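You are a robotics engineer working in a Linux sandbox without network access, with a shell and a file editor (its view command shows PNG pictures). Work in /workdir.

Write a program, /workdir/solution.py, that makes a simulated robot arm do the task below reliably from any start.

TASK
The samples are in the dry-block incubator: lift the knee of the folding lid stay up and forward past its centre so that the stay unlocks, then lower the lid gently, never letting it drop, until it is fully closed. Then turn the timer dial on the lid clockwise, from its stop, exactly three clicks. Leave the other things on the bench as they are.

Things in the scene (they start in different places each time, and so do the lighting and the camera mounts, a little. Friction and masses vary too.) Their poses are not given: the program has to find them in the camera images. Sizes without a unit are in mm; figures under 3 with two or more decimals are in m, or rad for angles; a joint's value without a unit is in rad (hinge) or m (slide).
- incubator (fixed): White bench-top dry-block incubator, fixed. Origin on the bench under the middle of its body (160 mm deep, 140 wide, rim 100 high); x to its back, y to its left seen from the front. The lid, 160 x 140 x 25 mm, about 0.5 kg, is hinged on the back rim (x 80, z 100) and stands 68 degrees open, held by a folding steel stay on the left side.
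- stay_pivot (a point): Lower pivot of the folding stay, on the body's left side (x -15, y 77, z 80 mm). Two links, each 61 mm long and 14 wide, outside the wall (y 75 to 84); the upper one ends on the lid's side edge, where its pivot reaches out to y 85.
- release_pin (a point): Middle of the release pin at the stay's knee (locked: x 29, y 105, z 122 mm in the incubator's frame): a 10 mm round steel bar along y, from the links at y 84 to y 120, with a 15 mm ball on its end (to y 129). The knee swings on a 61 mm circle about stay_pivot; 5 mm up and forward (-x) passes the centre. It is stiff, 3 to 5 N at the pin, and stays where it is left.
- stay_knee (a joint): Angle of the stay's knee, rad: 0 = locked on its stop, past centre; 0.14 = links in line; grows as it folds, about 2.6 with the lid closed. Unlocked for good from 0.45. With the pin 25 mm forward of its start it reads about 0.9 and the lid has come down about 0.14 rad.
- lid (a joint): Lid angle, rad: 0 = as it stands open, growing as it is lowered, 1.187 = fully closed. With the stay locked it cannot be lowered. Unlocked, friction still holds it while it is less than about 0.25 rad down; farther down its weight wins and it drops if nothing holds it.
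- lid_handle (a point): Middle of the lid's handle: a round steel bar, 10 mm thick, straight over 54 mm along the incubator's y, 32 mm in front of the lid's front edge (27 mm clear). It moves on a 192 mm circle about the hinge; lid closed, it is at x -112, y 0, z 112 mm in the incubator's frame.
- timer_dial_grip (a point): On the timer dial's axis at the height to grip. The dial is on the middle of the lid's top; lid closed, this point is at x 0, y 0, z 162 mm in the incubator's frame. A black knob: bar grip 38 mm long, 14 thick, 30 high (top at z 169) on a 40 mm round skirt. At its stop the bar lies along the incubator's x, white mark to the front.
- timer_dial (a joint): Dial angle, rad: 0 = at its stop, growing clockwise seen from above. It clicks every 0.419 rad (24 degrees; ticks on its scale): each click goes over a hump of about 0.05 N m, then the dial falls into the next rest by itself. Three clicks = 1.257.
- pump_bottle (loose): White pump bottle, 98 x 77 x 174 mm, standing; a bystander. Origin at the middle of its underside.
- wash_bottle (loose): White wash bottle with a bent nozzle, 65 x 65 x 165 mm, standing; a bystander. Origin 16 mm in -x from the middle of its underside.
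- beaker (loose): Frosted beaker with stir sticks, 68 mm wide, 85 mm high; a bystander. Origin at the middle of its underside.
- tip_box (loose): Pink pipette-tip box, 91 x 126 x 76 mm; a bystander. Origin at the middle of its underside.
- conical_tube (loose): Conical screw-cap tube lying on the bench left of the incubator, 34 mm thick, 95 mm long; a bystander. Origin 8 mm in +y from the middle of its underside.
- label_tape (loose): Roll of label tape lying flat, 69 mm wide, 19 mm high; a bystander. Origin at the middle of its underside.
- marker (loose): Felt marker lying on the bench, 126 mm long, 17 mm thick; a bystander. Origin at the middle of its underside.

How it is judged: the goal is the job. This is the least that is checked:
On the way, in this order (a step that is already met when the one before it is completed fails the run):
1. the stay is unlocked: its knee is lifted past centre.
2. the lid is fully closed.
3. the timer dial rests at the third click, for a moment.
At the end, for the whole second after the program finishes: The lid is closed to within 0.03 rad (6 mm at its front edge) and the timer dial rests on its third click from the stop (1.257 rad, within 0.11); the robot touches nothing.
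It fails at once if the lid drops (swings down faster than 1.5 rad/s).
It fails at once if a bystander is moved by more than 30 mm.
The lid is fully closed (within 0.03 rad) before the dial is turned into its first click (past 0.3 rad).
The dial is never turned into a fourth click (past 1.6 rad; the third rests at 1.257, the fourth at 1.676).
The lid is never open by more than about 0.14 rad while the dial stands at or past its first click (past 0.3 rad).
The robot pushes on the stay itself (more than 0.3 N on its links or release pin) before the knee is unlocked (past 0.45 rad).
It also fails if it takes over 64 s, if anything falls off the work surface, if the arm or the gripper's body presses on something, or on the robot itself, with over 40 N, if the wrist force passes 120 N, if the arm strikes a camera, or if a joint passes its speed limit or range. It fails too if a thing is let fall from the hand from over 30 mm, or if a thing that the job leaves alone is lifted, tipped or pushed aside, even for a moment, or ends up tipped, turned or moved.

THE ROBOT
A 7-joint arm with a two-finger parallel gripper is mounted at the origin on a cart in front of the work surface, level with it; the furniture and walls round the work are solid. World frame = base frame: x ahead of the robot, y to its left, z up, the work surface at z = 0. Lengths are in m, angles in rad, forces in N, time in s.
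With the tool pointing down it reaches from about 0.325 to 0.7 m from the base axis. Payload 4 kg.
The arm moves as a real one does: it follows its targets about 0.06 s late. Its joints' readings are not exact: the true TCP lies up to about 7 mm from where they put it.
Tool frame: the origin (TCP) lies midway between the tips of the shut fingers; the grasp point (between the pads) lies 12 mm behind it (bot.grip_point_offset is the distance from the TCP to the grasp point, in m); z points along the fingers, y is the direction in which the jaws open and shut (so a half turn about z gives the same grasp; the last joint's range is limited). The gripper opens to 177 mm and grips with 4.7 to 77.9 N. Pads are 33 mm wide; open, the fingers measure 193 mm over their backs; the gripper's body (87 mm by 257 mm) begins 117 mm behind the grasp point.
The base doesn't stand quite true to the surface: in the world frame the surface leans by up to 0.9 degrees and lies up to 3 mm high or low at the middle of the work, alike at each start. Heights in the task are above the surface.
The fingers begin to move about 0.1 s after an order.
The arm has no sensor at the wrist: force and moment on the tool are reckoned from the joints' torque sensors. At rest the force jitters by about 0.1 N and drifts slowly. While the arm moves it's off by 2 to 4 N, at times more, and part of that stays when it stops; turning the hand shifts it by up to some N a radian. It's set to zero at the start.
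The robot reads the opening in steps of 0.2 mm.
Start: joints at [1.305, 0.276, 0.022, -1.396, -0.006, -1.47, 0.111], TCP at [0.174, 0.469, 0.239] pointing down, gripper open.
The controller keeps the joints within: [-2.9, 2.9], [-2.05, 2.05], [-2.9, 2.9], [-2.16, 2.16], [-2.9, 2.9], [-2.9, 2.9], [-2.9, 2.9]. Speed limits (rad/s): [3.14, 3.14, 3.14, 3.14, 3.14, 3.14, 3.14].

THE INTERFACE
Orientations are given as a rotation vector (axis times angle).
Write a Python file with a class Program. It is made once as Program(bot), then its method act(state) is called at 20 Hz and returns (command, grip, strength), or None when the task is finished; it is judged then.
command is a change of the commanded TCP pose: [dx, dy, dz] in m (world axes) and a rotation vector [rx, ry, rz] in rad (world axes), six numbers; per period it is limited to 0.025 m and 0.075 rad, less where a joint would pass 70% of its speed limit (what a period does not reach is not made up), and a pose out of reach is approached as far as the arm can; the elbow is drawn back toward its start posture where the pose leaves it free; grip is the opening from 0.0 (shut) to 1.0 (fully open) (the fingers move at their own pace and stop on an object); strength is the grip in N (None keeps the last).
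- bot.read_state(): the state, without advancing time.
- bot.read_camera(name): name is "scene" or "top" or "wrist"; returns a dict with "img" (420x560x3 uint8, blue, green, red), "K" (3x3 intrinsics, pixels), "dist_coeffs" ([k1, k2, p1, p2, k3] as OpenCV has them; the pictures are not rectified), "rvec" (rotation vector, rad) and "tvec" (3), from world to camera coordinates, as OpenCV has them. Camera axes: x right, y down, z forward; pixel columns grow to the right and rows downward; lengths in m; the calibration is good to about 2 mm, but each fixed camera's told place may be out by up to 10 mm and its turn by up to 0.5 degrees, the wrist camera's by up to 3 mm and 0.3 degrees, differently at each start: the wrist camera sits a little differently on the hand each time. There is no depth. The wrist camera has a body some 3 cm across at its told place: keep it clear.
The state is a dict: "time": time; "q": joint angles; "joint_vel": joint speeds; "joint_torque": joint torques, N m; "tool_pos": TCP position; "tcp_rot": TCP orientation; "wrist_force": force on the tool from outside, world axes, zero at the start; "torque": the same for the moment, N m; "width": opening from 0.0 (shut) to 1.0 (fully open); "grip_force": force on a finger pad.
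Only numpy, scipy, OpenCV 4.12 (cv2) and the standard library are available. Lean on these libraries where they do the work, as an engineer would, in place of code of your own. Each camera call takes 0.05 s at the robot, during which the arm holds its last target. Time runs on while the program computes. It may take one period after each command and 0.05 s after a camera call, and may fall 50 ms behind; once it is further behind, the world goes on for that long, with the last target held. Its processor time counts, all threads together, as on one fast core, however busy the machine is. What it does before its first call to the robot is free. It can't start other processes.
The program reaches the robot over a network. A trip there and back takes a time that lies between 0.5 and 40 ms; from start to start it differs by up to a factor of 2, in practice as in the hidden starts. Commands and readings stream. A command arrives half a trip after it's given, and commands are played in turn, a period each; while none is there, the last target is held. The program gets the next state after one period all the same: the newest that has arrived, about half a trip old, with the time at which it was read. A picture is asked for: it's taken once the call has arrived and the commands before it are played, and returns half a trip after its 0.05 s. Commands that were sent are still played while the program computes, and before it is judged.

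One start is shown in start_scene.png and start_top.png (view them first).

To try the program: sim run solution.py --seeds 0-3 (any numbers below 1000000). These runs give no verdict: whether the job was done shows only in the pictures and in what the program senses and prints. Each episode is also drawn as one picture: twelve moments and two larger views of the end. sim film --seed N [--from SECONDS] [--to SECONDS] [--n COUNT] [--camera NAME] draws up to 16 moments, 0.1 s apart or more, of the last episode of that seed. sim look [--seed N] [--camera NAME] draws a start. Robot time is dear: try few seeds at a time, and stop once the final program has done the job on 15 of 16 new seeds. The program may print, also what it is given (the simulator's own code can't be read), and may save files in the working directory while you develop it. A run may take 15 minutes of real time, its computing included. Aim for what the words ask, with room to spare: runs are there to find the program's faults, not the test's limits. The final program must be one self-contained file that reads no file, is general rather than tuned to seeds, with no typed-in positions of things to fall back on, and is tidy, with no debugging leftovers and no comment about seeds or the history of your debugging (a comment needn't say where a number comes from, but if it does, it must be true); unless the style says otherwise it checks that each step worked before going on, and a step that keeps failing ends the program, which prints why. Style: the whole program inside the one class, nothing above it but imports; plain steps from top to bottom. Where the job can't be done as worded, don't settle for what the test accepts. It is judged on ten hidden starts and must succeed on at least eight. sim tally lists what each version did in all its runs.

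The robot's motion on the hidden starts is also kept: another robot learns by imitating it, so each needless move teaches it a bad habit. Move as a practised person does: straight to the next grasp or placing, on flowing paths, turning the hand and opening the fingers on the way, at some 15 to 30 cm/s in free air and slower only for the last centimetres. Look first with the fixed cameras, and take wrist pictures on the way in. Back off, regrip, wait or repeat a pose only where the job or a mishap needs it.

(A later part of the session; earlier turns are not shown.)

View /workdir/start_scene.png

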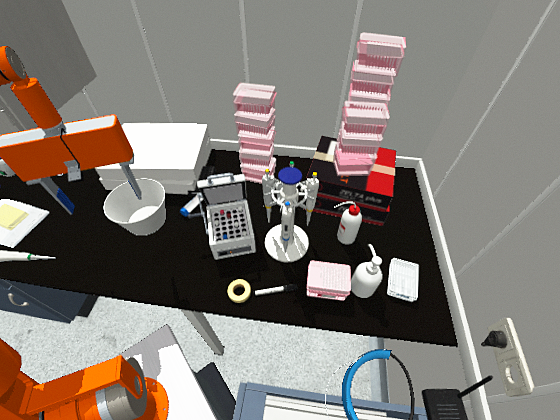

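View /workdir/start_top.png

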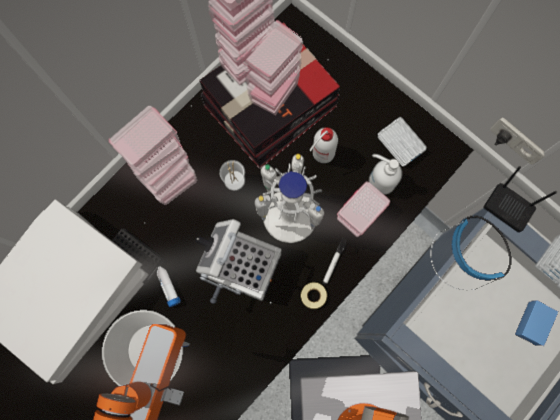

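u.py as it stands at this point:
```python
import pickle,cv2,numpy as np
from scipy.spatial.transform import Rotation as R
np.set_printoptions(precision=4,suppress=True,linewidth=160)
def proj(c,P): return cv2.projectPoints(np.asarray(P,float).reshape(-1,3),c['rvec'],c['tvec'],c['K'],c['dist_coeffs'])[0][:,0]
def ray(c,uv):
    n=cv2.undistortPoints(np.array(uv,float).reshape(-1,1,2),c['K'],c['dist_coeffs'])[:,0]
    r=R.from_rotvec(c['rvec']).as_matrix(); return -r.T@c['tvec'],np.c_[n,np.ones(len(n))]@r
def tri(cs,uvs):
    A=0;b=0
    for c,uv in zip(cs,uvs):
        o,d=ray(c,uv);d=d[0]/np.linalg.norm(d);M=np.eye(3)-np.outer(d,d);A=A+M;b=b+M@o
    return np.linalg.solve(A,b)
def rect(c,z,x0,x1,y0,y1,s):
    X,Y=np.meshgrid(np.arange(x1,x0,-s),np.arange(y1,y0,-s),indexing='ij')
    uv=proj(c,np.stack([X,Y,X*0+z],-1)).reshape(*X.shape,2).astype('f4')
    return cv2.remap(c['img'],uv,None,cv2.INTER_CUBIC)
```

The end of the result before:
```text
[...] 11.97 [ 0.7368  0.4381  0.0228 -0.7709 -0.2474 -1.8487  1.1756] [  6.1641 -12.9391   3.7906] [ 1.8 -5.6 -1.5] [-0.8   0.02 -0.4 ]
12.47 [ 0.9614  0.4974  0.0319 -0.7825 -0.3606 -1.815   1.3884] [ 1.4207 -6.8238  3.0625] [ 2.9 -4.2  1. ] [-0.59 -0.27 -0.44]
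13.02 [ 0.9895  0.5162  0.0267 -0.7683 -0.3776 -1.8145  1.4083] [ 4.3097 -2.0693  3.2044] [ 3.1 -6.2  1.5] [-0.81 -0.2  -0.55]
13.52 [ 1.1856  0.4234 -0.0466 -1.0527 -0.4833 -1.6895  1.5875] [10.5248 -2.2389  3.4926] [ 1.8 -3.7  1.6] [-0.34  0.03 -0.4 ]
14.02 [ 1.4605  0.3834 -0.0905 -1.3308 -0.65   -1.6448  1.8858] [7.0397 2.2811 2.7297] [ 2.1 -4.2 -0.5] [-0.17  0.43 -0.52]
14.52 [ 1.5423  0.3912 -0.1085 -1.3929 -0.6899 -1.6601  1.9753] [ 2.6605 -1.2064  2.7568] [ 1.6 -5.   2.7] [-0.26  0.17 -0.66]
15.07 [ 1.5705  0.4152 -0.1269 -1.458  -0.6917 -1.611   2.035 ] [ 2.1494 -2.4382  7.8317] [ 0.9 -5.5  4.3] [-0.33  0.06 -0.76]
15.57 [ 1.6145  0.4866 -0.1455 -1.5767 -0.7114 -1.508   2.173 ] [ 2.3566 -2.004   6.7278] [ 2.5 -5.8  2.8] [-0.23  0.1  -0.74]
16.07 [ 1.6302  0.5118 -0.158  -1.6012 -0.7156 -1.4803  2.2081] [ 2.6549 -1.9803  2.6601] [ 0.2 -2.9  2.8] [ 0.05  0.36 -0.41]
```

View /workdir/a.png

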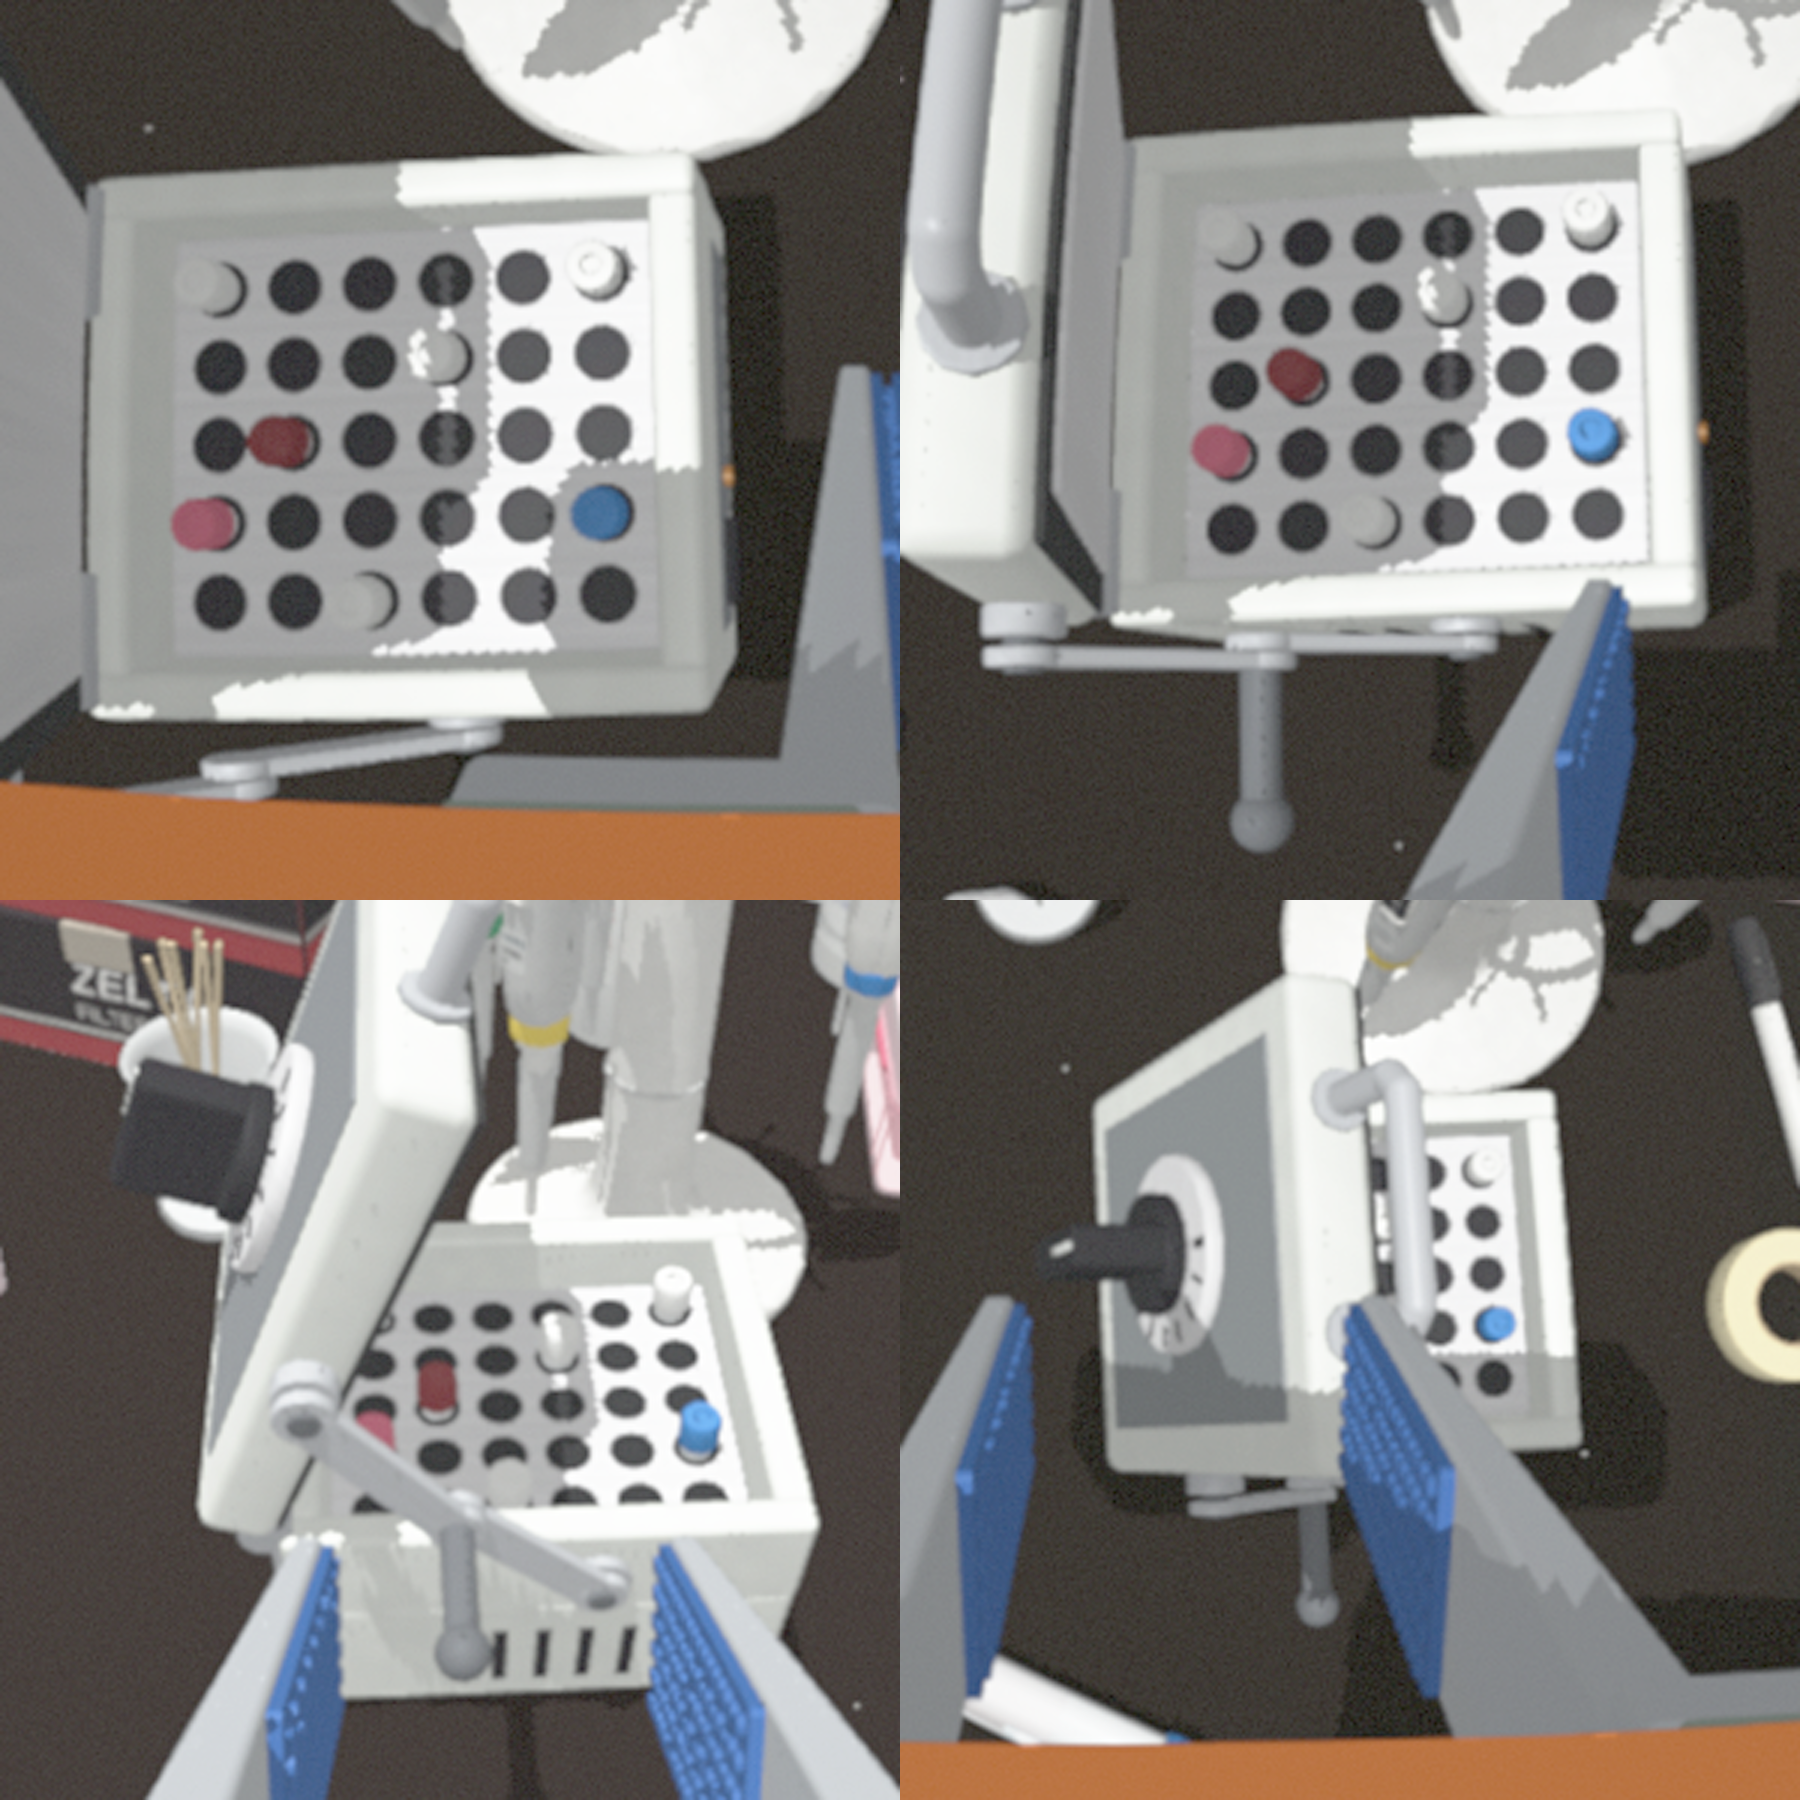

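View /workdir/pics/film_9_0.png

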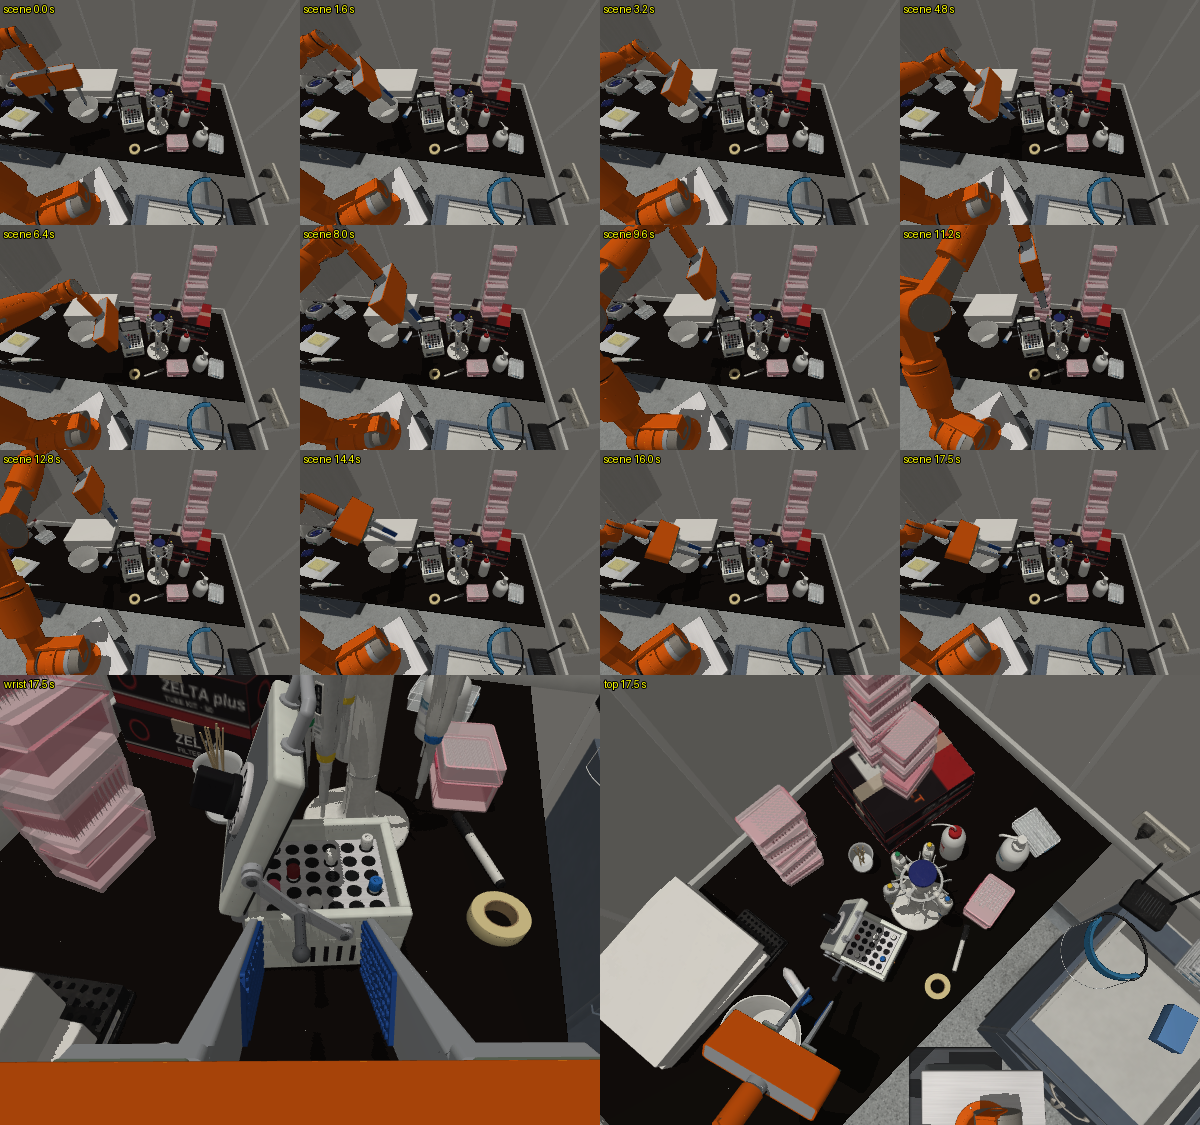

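```bash
cd /workdir; cat > cal.py <<'E'
from u import *
from scipy.optimize import least_squares
P,L,sc,tp=pickle.load(open('d/e0.pkl','rb'))
def blobs(c):
    g=cv2.cvtColor(c['img'],cv2.COLOR_BGR2GRAY).astype('f4')
    g=c['img'].max(2).astype('f4')
    cl=cv2.morphologyEx(g,cv2.MORPH_CLOSE,np.ones((23,23)))
    m=((g<.5*cl)&(cl>45)).astype('u1')
    out=[]
    for k in cv2.findContours(m,cv2.RETR_LIST,cv2.CHAIN_APPROX_NONE)[0]:
        a=cv2.contourArea(k)
        if 30<a<350:
            e=cv2.fitEllipse(k); 
            if a/(np.pi*e[1][0]*e[1][1]/4)>.95 and e[1][0]/e[1][1]>.6: out.append(e[0])
    return np.array(out)
def W(x,p): return R.from_rotvec(x[3:6]).apply(p)+x[:3]
I=np.array([(i-2.5,j-2,0) for i in range(6) for j in range(5)])
# seed by hand from view 5
c5,c4=P[5][0],P[4][0]
a=tri([c5,c4],[(220/3,110+603/3),(332/3,40+528/3)]);b=tri([c5,c4],[(608/3,110+594/3),(697/3,40+515/3)]);c=tri([c5,c4],[(294/3,110+287/3),(407/3,40+242/3)])
print(a,b,c,np.linalg.norm(a-b)/5)
ex=(a-b)/np.linalg.norm(a-b);yaw=np.arctan2(ex[1],ex[0]);ey=np.cross([0,0,1],ex)
x=np.r_[(a+b)/2-ey*.04,0,0,yaw,.02,.02]
B=[blobs(p[0]) for p in P]
for it in range(3):
    M=[]
    for p,b in zip(P,B):
        uv=proj(p[0],W(x,I*[x[6],x[7],0]));d=np.linalg.norm(uv[:,None]-b[None],axis=2);k=np.where(d.min(1)<7)[0];M.append((k,b[d.argmin(1)[k]]))
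    f=lambda x:np.concatenate([(proj(p[0],W(x,I[k]*[x[6],x[7],0]))-b).ravel() for p,(k,b) in zip(P,M) if len(k)>3])
    r=least_squares(f,x,loss='soft_l1');x=r.x;print(x,np.std(r.fun),[len(k) for k,b in M])
C={}
for n,(p,(k,b)) in enumerate(zip(P,M)):
    if len(k)<8: continue
    G=I*[x[6],x[7],0]
    r=least_squares(lambda y:(proj(p[0],W(y,G[k]))-b).ravel(),x[:6],loss='soft_l1',f_scale=.3)
    r4=least_squares(lambda y:(proj(p[0],W(np.r_[y[:3],x[3:5],y[3]],G[k]))-b).ravel(),x[[0,1,2,5]],loss='soft_l1',f_scale=.3)
    print(n,r.x,np.std(r.fun).round(2),r4.x,np.std(r4.fun).round(2))
    y=np.r_[r4.x[:3],x[3:5],r4.x[3]]
    Rc=R.from_rotvec(p[0]['rvec']);C[n]=dict(p[0],rvec=(Rc*R.from_rotvec(y[3:])).as_rotvec(),tvec=Rc.apply(y[:3])+p[0]['tvec'])
pickle.dump((C,x),open('d/C.pkl','wb'))
print('ball',tri([C[0],C[2],C[4],C[11]],[(282,206),(282.5,231.5),(361/3,40+823/3),(130+462/3,20+755/3)]))
o=[]
for n in (5,4,2,11):
    o.append(rect(C[n],.022,-.1,.1,-.1,.1,.00025))
cv2.imwrite('a.png',np.vstack([np.hstack(o[:2]),np.hstack(o[2:])]))
print('carousel',tri([C[7] if 7 in C else P[7][0],P[8][0]],[(931-560,877-840),(1422-1120,970-840)]))
E
python3 cal.py
```

View /workdir/a.png

```text
[0.4598 0.3729 0.0797] [0.414  0.2784 0.0755] [0.5274 0.3175 0.0772] 0.021019275429505057
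[ 0.4757  0.3072  0.0768  0.0263 -0.0135  1.1235  0.0212  0.0212] 0.6247132981755587 [17, 17, 17, 21, 24, 22, 18, 16, 12, 3, 15, 12]
[ 0.4757  0.3072  0.0768  0.0263 -0.0135  1.1235  0.0212  0.0212] 0.6247132975750053 [17, 17, 17, 21, 24, 22, 18, 16, 12, 3, 15, 12]
[ 0.4757  0.3072  0.0768  0.0263 -0.0135  1.1235  0.0212  0.0212] 0.624713298055988 [17, 17, 17, 21, 24, 22, 18, 16, 12, 3, 15, 12]
0 [ 0.4763  0.3068  0.075   0.0118 -0.0027  1.1196] 0.12 [0.4759 0.3072 0.0765 1.1233] 0.17
1 [ 0.4763  0.3064  0.0747  0.0076 -0.0054  1.1188] 0.14 [0.4758 0.3069 0.0764 1.1228] 0.2
2 [ 0.476   0.3061  0.0752  0.0111 -0.0069  1.1198] 0.13 [0.4757 0.3064 0.0765 1.1228] 0.19
3 [0.4758 0.3068 0.0761 0.0124 0.0004 1.1196] 0.1 [0.4758 0.3068 0.0763 1.1229] 0.16
4 [ 0.4757  0.3076  0.0773  0.0111 -0.0007  1.1195] 0.26 [0.4759 0.3077 0.0766 1.1223] 0.28
5 [ 0.4755  0.3072  0.0777  0.0125 -0.0057  1.1198] 0.1 [0.4756 0.3074 0.0771 1.1209] 0.15
6 [0.4763 0.3085 0.0763 0.0186 0.0019 1.1212] 0.15 [0.4764 0.3085 0.0756 1.1225] 0.16
7 [ 0.4764  0.307   0.0746 -0.0046 -0.0234  1.1223] 0.14 [0.4764 0.307  0.0747 1.1217] 0.14
8 [ 0.4764  0.3074  0.0727  0.0365 -0.0073  1.1127] 0.19 [0.4766 0.3073 0.0739 1.1127] 0.19
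10 [0.4761 0.3062 0.0726 0.016  0.0068 1.1217] 0.12 [0.4755 0.3067 0.0742 1.1269] 0.17
11 [0.4765 0.3047 0.0722 0.0123 0.0033 1.1209] 0.1 [0.476  0.3048 0.0729 1.1282] 0.23
ball [0.0299 0.1228 0.043 ]
carousel [0.366  0.3818 1.4106]
```

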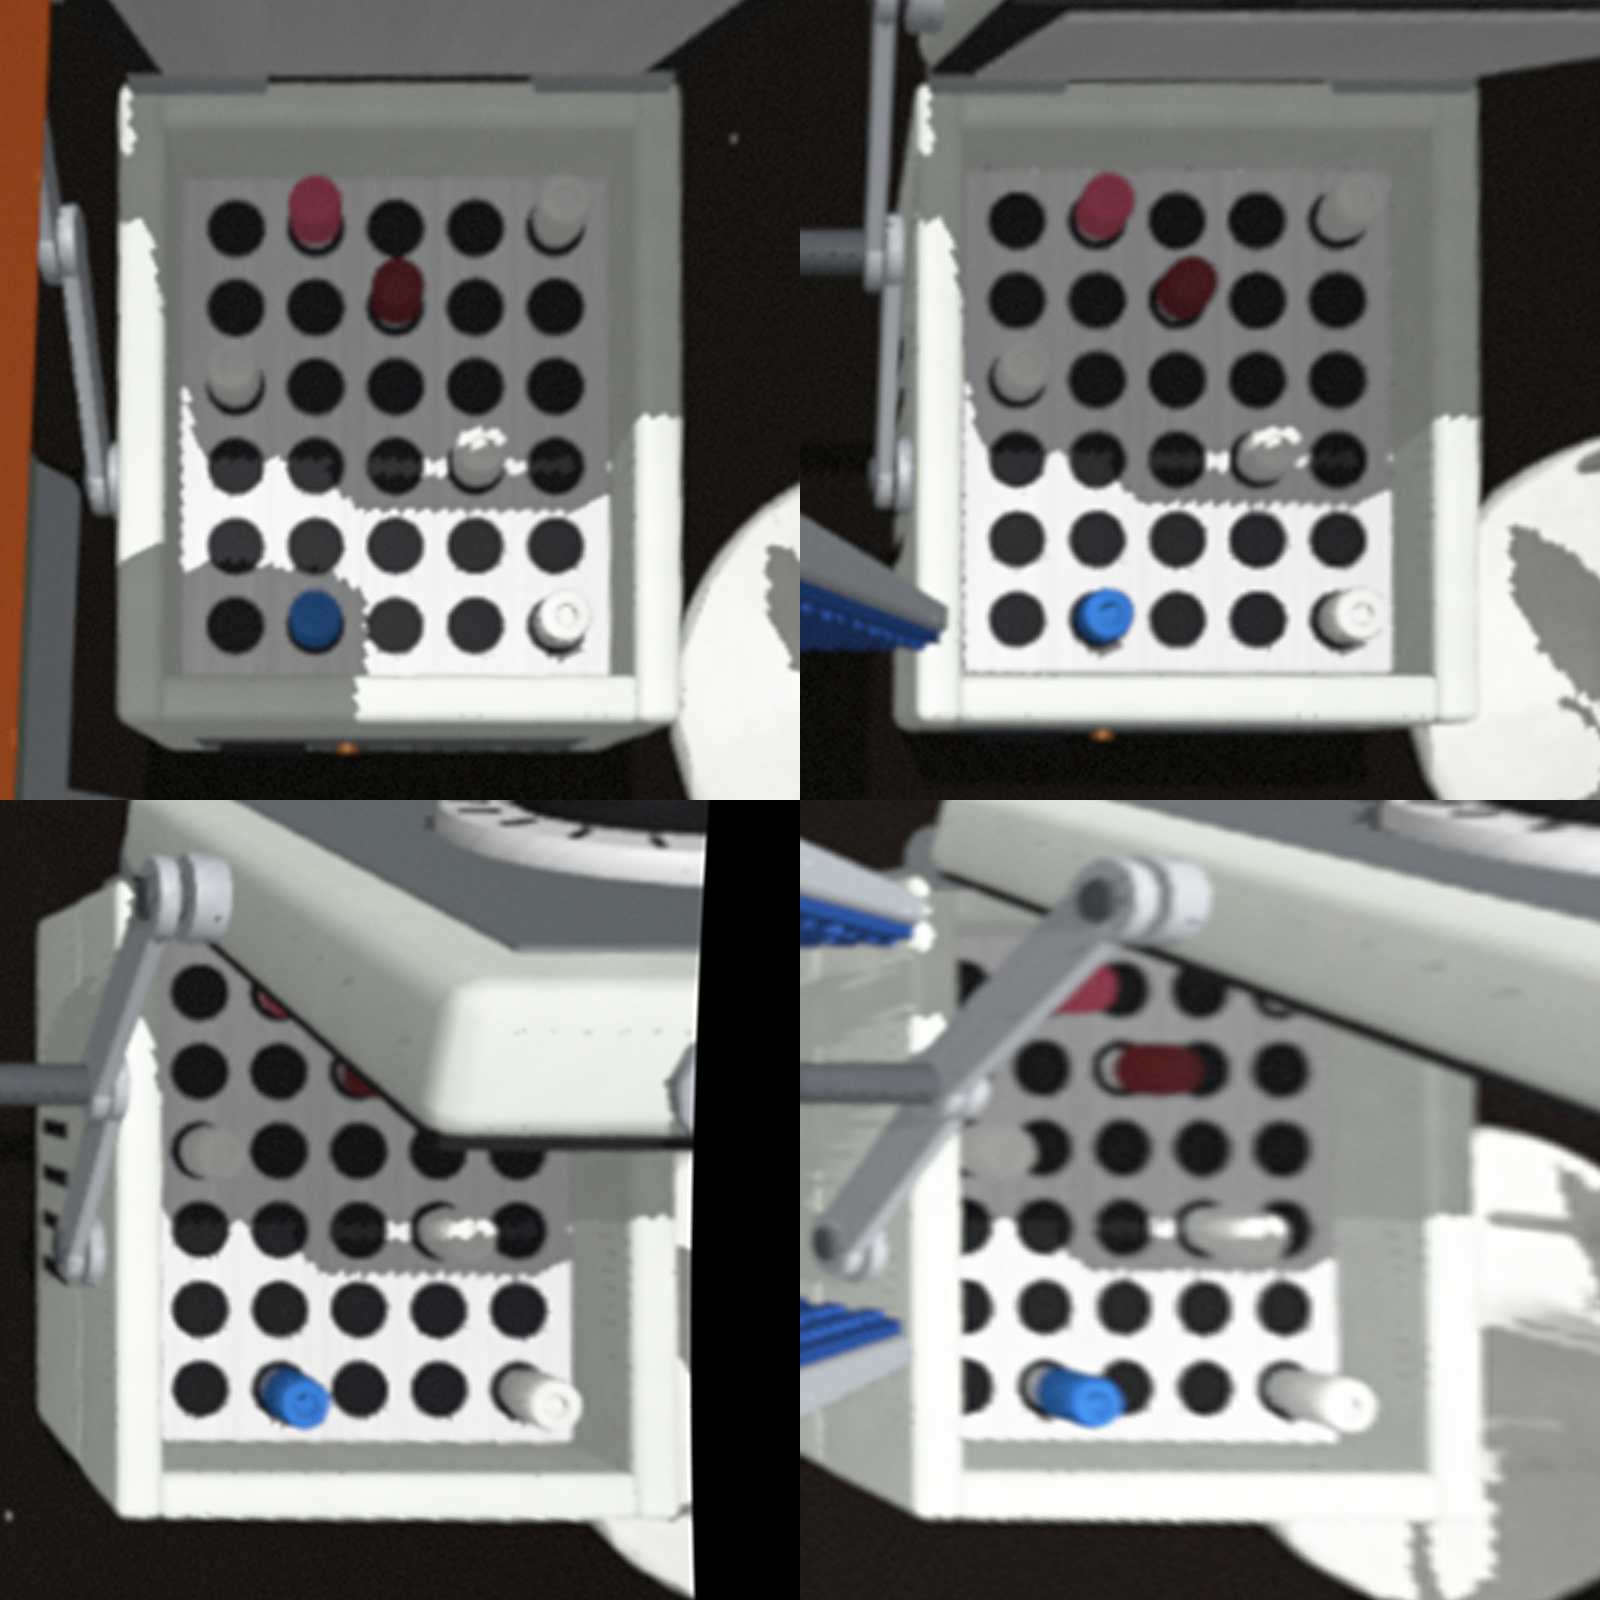

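```bash
cd /workdir; cat >> cal.py <<'E'
print('---- pitch 21')
C={}
for n,(p,(k,b)) in enumerate(zip(P,M)):
    if len(k)<8: continue
    G=I*.021
    r=least_squares(lambda y:(proj(p[0],W(y,G[k]))-b).ravel(),x[:6],loss='soft_l1',f_scale=.3);y=r.x
    print(n,y)
    Rc=R.from_rotvec(p[0]['rvec']);C[n]=dict(p[0],rvec=(Rc*R.from_rotvec(y[3:])).as_rotvec(),tvec=Rc.apply(y[:3])+p[0]['tvec'])
print('ball',tri([C[0],C[2],C[4],C[11]],[(282,206),(282.5,231.5),(361/3,40+823/3),(130+462/3,20+755/3)]))
o=[rect(C[n],.021,-.1,.1,-.1,.1,.00025) for n in (5,4,2,11)]
for im in o: cv2.rectangle(im,(120,80),(680,720),(0,0,255),1)
cv2.imwrite('a.png',np.vstack([np.hstack(o[:2]),np.hstack(o[2:])]))
a,b,c,d=P[7][0],P[8][0],P[6][0],P[9][0]
print('carousel',tri([a,b],[(931-560,877-840),(1422-1120,970-840)]))
print('yellow',tri([a,b,c,d],[(855-560,958-840),(1352-1120,1045-840),(154,886-840),(400,1305-1260)]))
print('blue',tri([a,b,d],[(1021-560,916-840),(1515-1120,999-840),(543,1274-1260)]))
print('green',tri([a,b],[(828-560,867-840),(1326-1120,950-840)]))
# fingers in tool frame
st=P[5][1];T=R.from_rotvec(st['tcp_rot'])
print(proj(P[5][0],st['tool_pos']+T.apply([[.0165,0,0],[.0165,0,-.04],[-.0165,0,0]])))
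cv2.imwrite('b.png',np.hstack([cv2.resize(P[i][0]['img'][210:400,170:420],None,fx=4,fy=4,interpolation=cv2.INTER_CUBIC) for i in (5,2)]))
E
python3 cal.py | sed -n '/----/,$p'
```

View /workdir/a.png

View /workdir/b.png

```text
---- pitch 21
0 [ 0.4748  0.3079  0.0789  0.0119 -0.0025  1.1196]
1 [ 0.4749  0.3074  0.0784  0.0077 -0.0053  1.1188]
2 [ 0.4748  0.307   0.0786  0.0112 -0.0068  1.1198]
3 [0.4746 0.3072 0.0796 0.0125 0.0005 1.1196]
4 [ 0.4745  0.3072  0.081   0.0113 -0.0008  1.1196]
5 [ 0.4749  0.3063  0.0812  0.0126 -0.0059  1.1198]
6 [0.4755 0.3078 0.0813 0.0189 0.0017 1.1212]
7 [ 0.4764  0.307   0.0798 -0.0051 -0.0232  1.1223]
8 [ 0.4773  0.3064  0.0783  0.0362 -0.0075  1.1127]
10 [0.4739 0.3076 0.0771 0.0161 0.0069 1.1217]
11 [0.4741 0.3062 0.0756 0.0123 0.0034 1.1209]
ball [0.0284 0.1215 0.0431]
carousel [0.6007 0.1721 0.3187]
yellow [0.5765 0.2466 0.3019]
blue [0.5489 0.116  0.2984]
green [0.6523 0.2293 0.2991]
[[293.2601 228.559 ]
 [295.4973 252.7231]
 [292.8325 289.058 ]]
```

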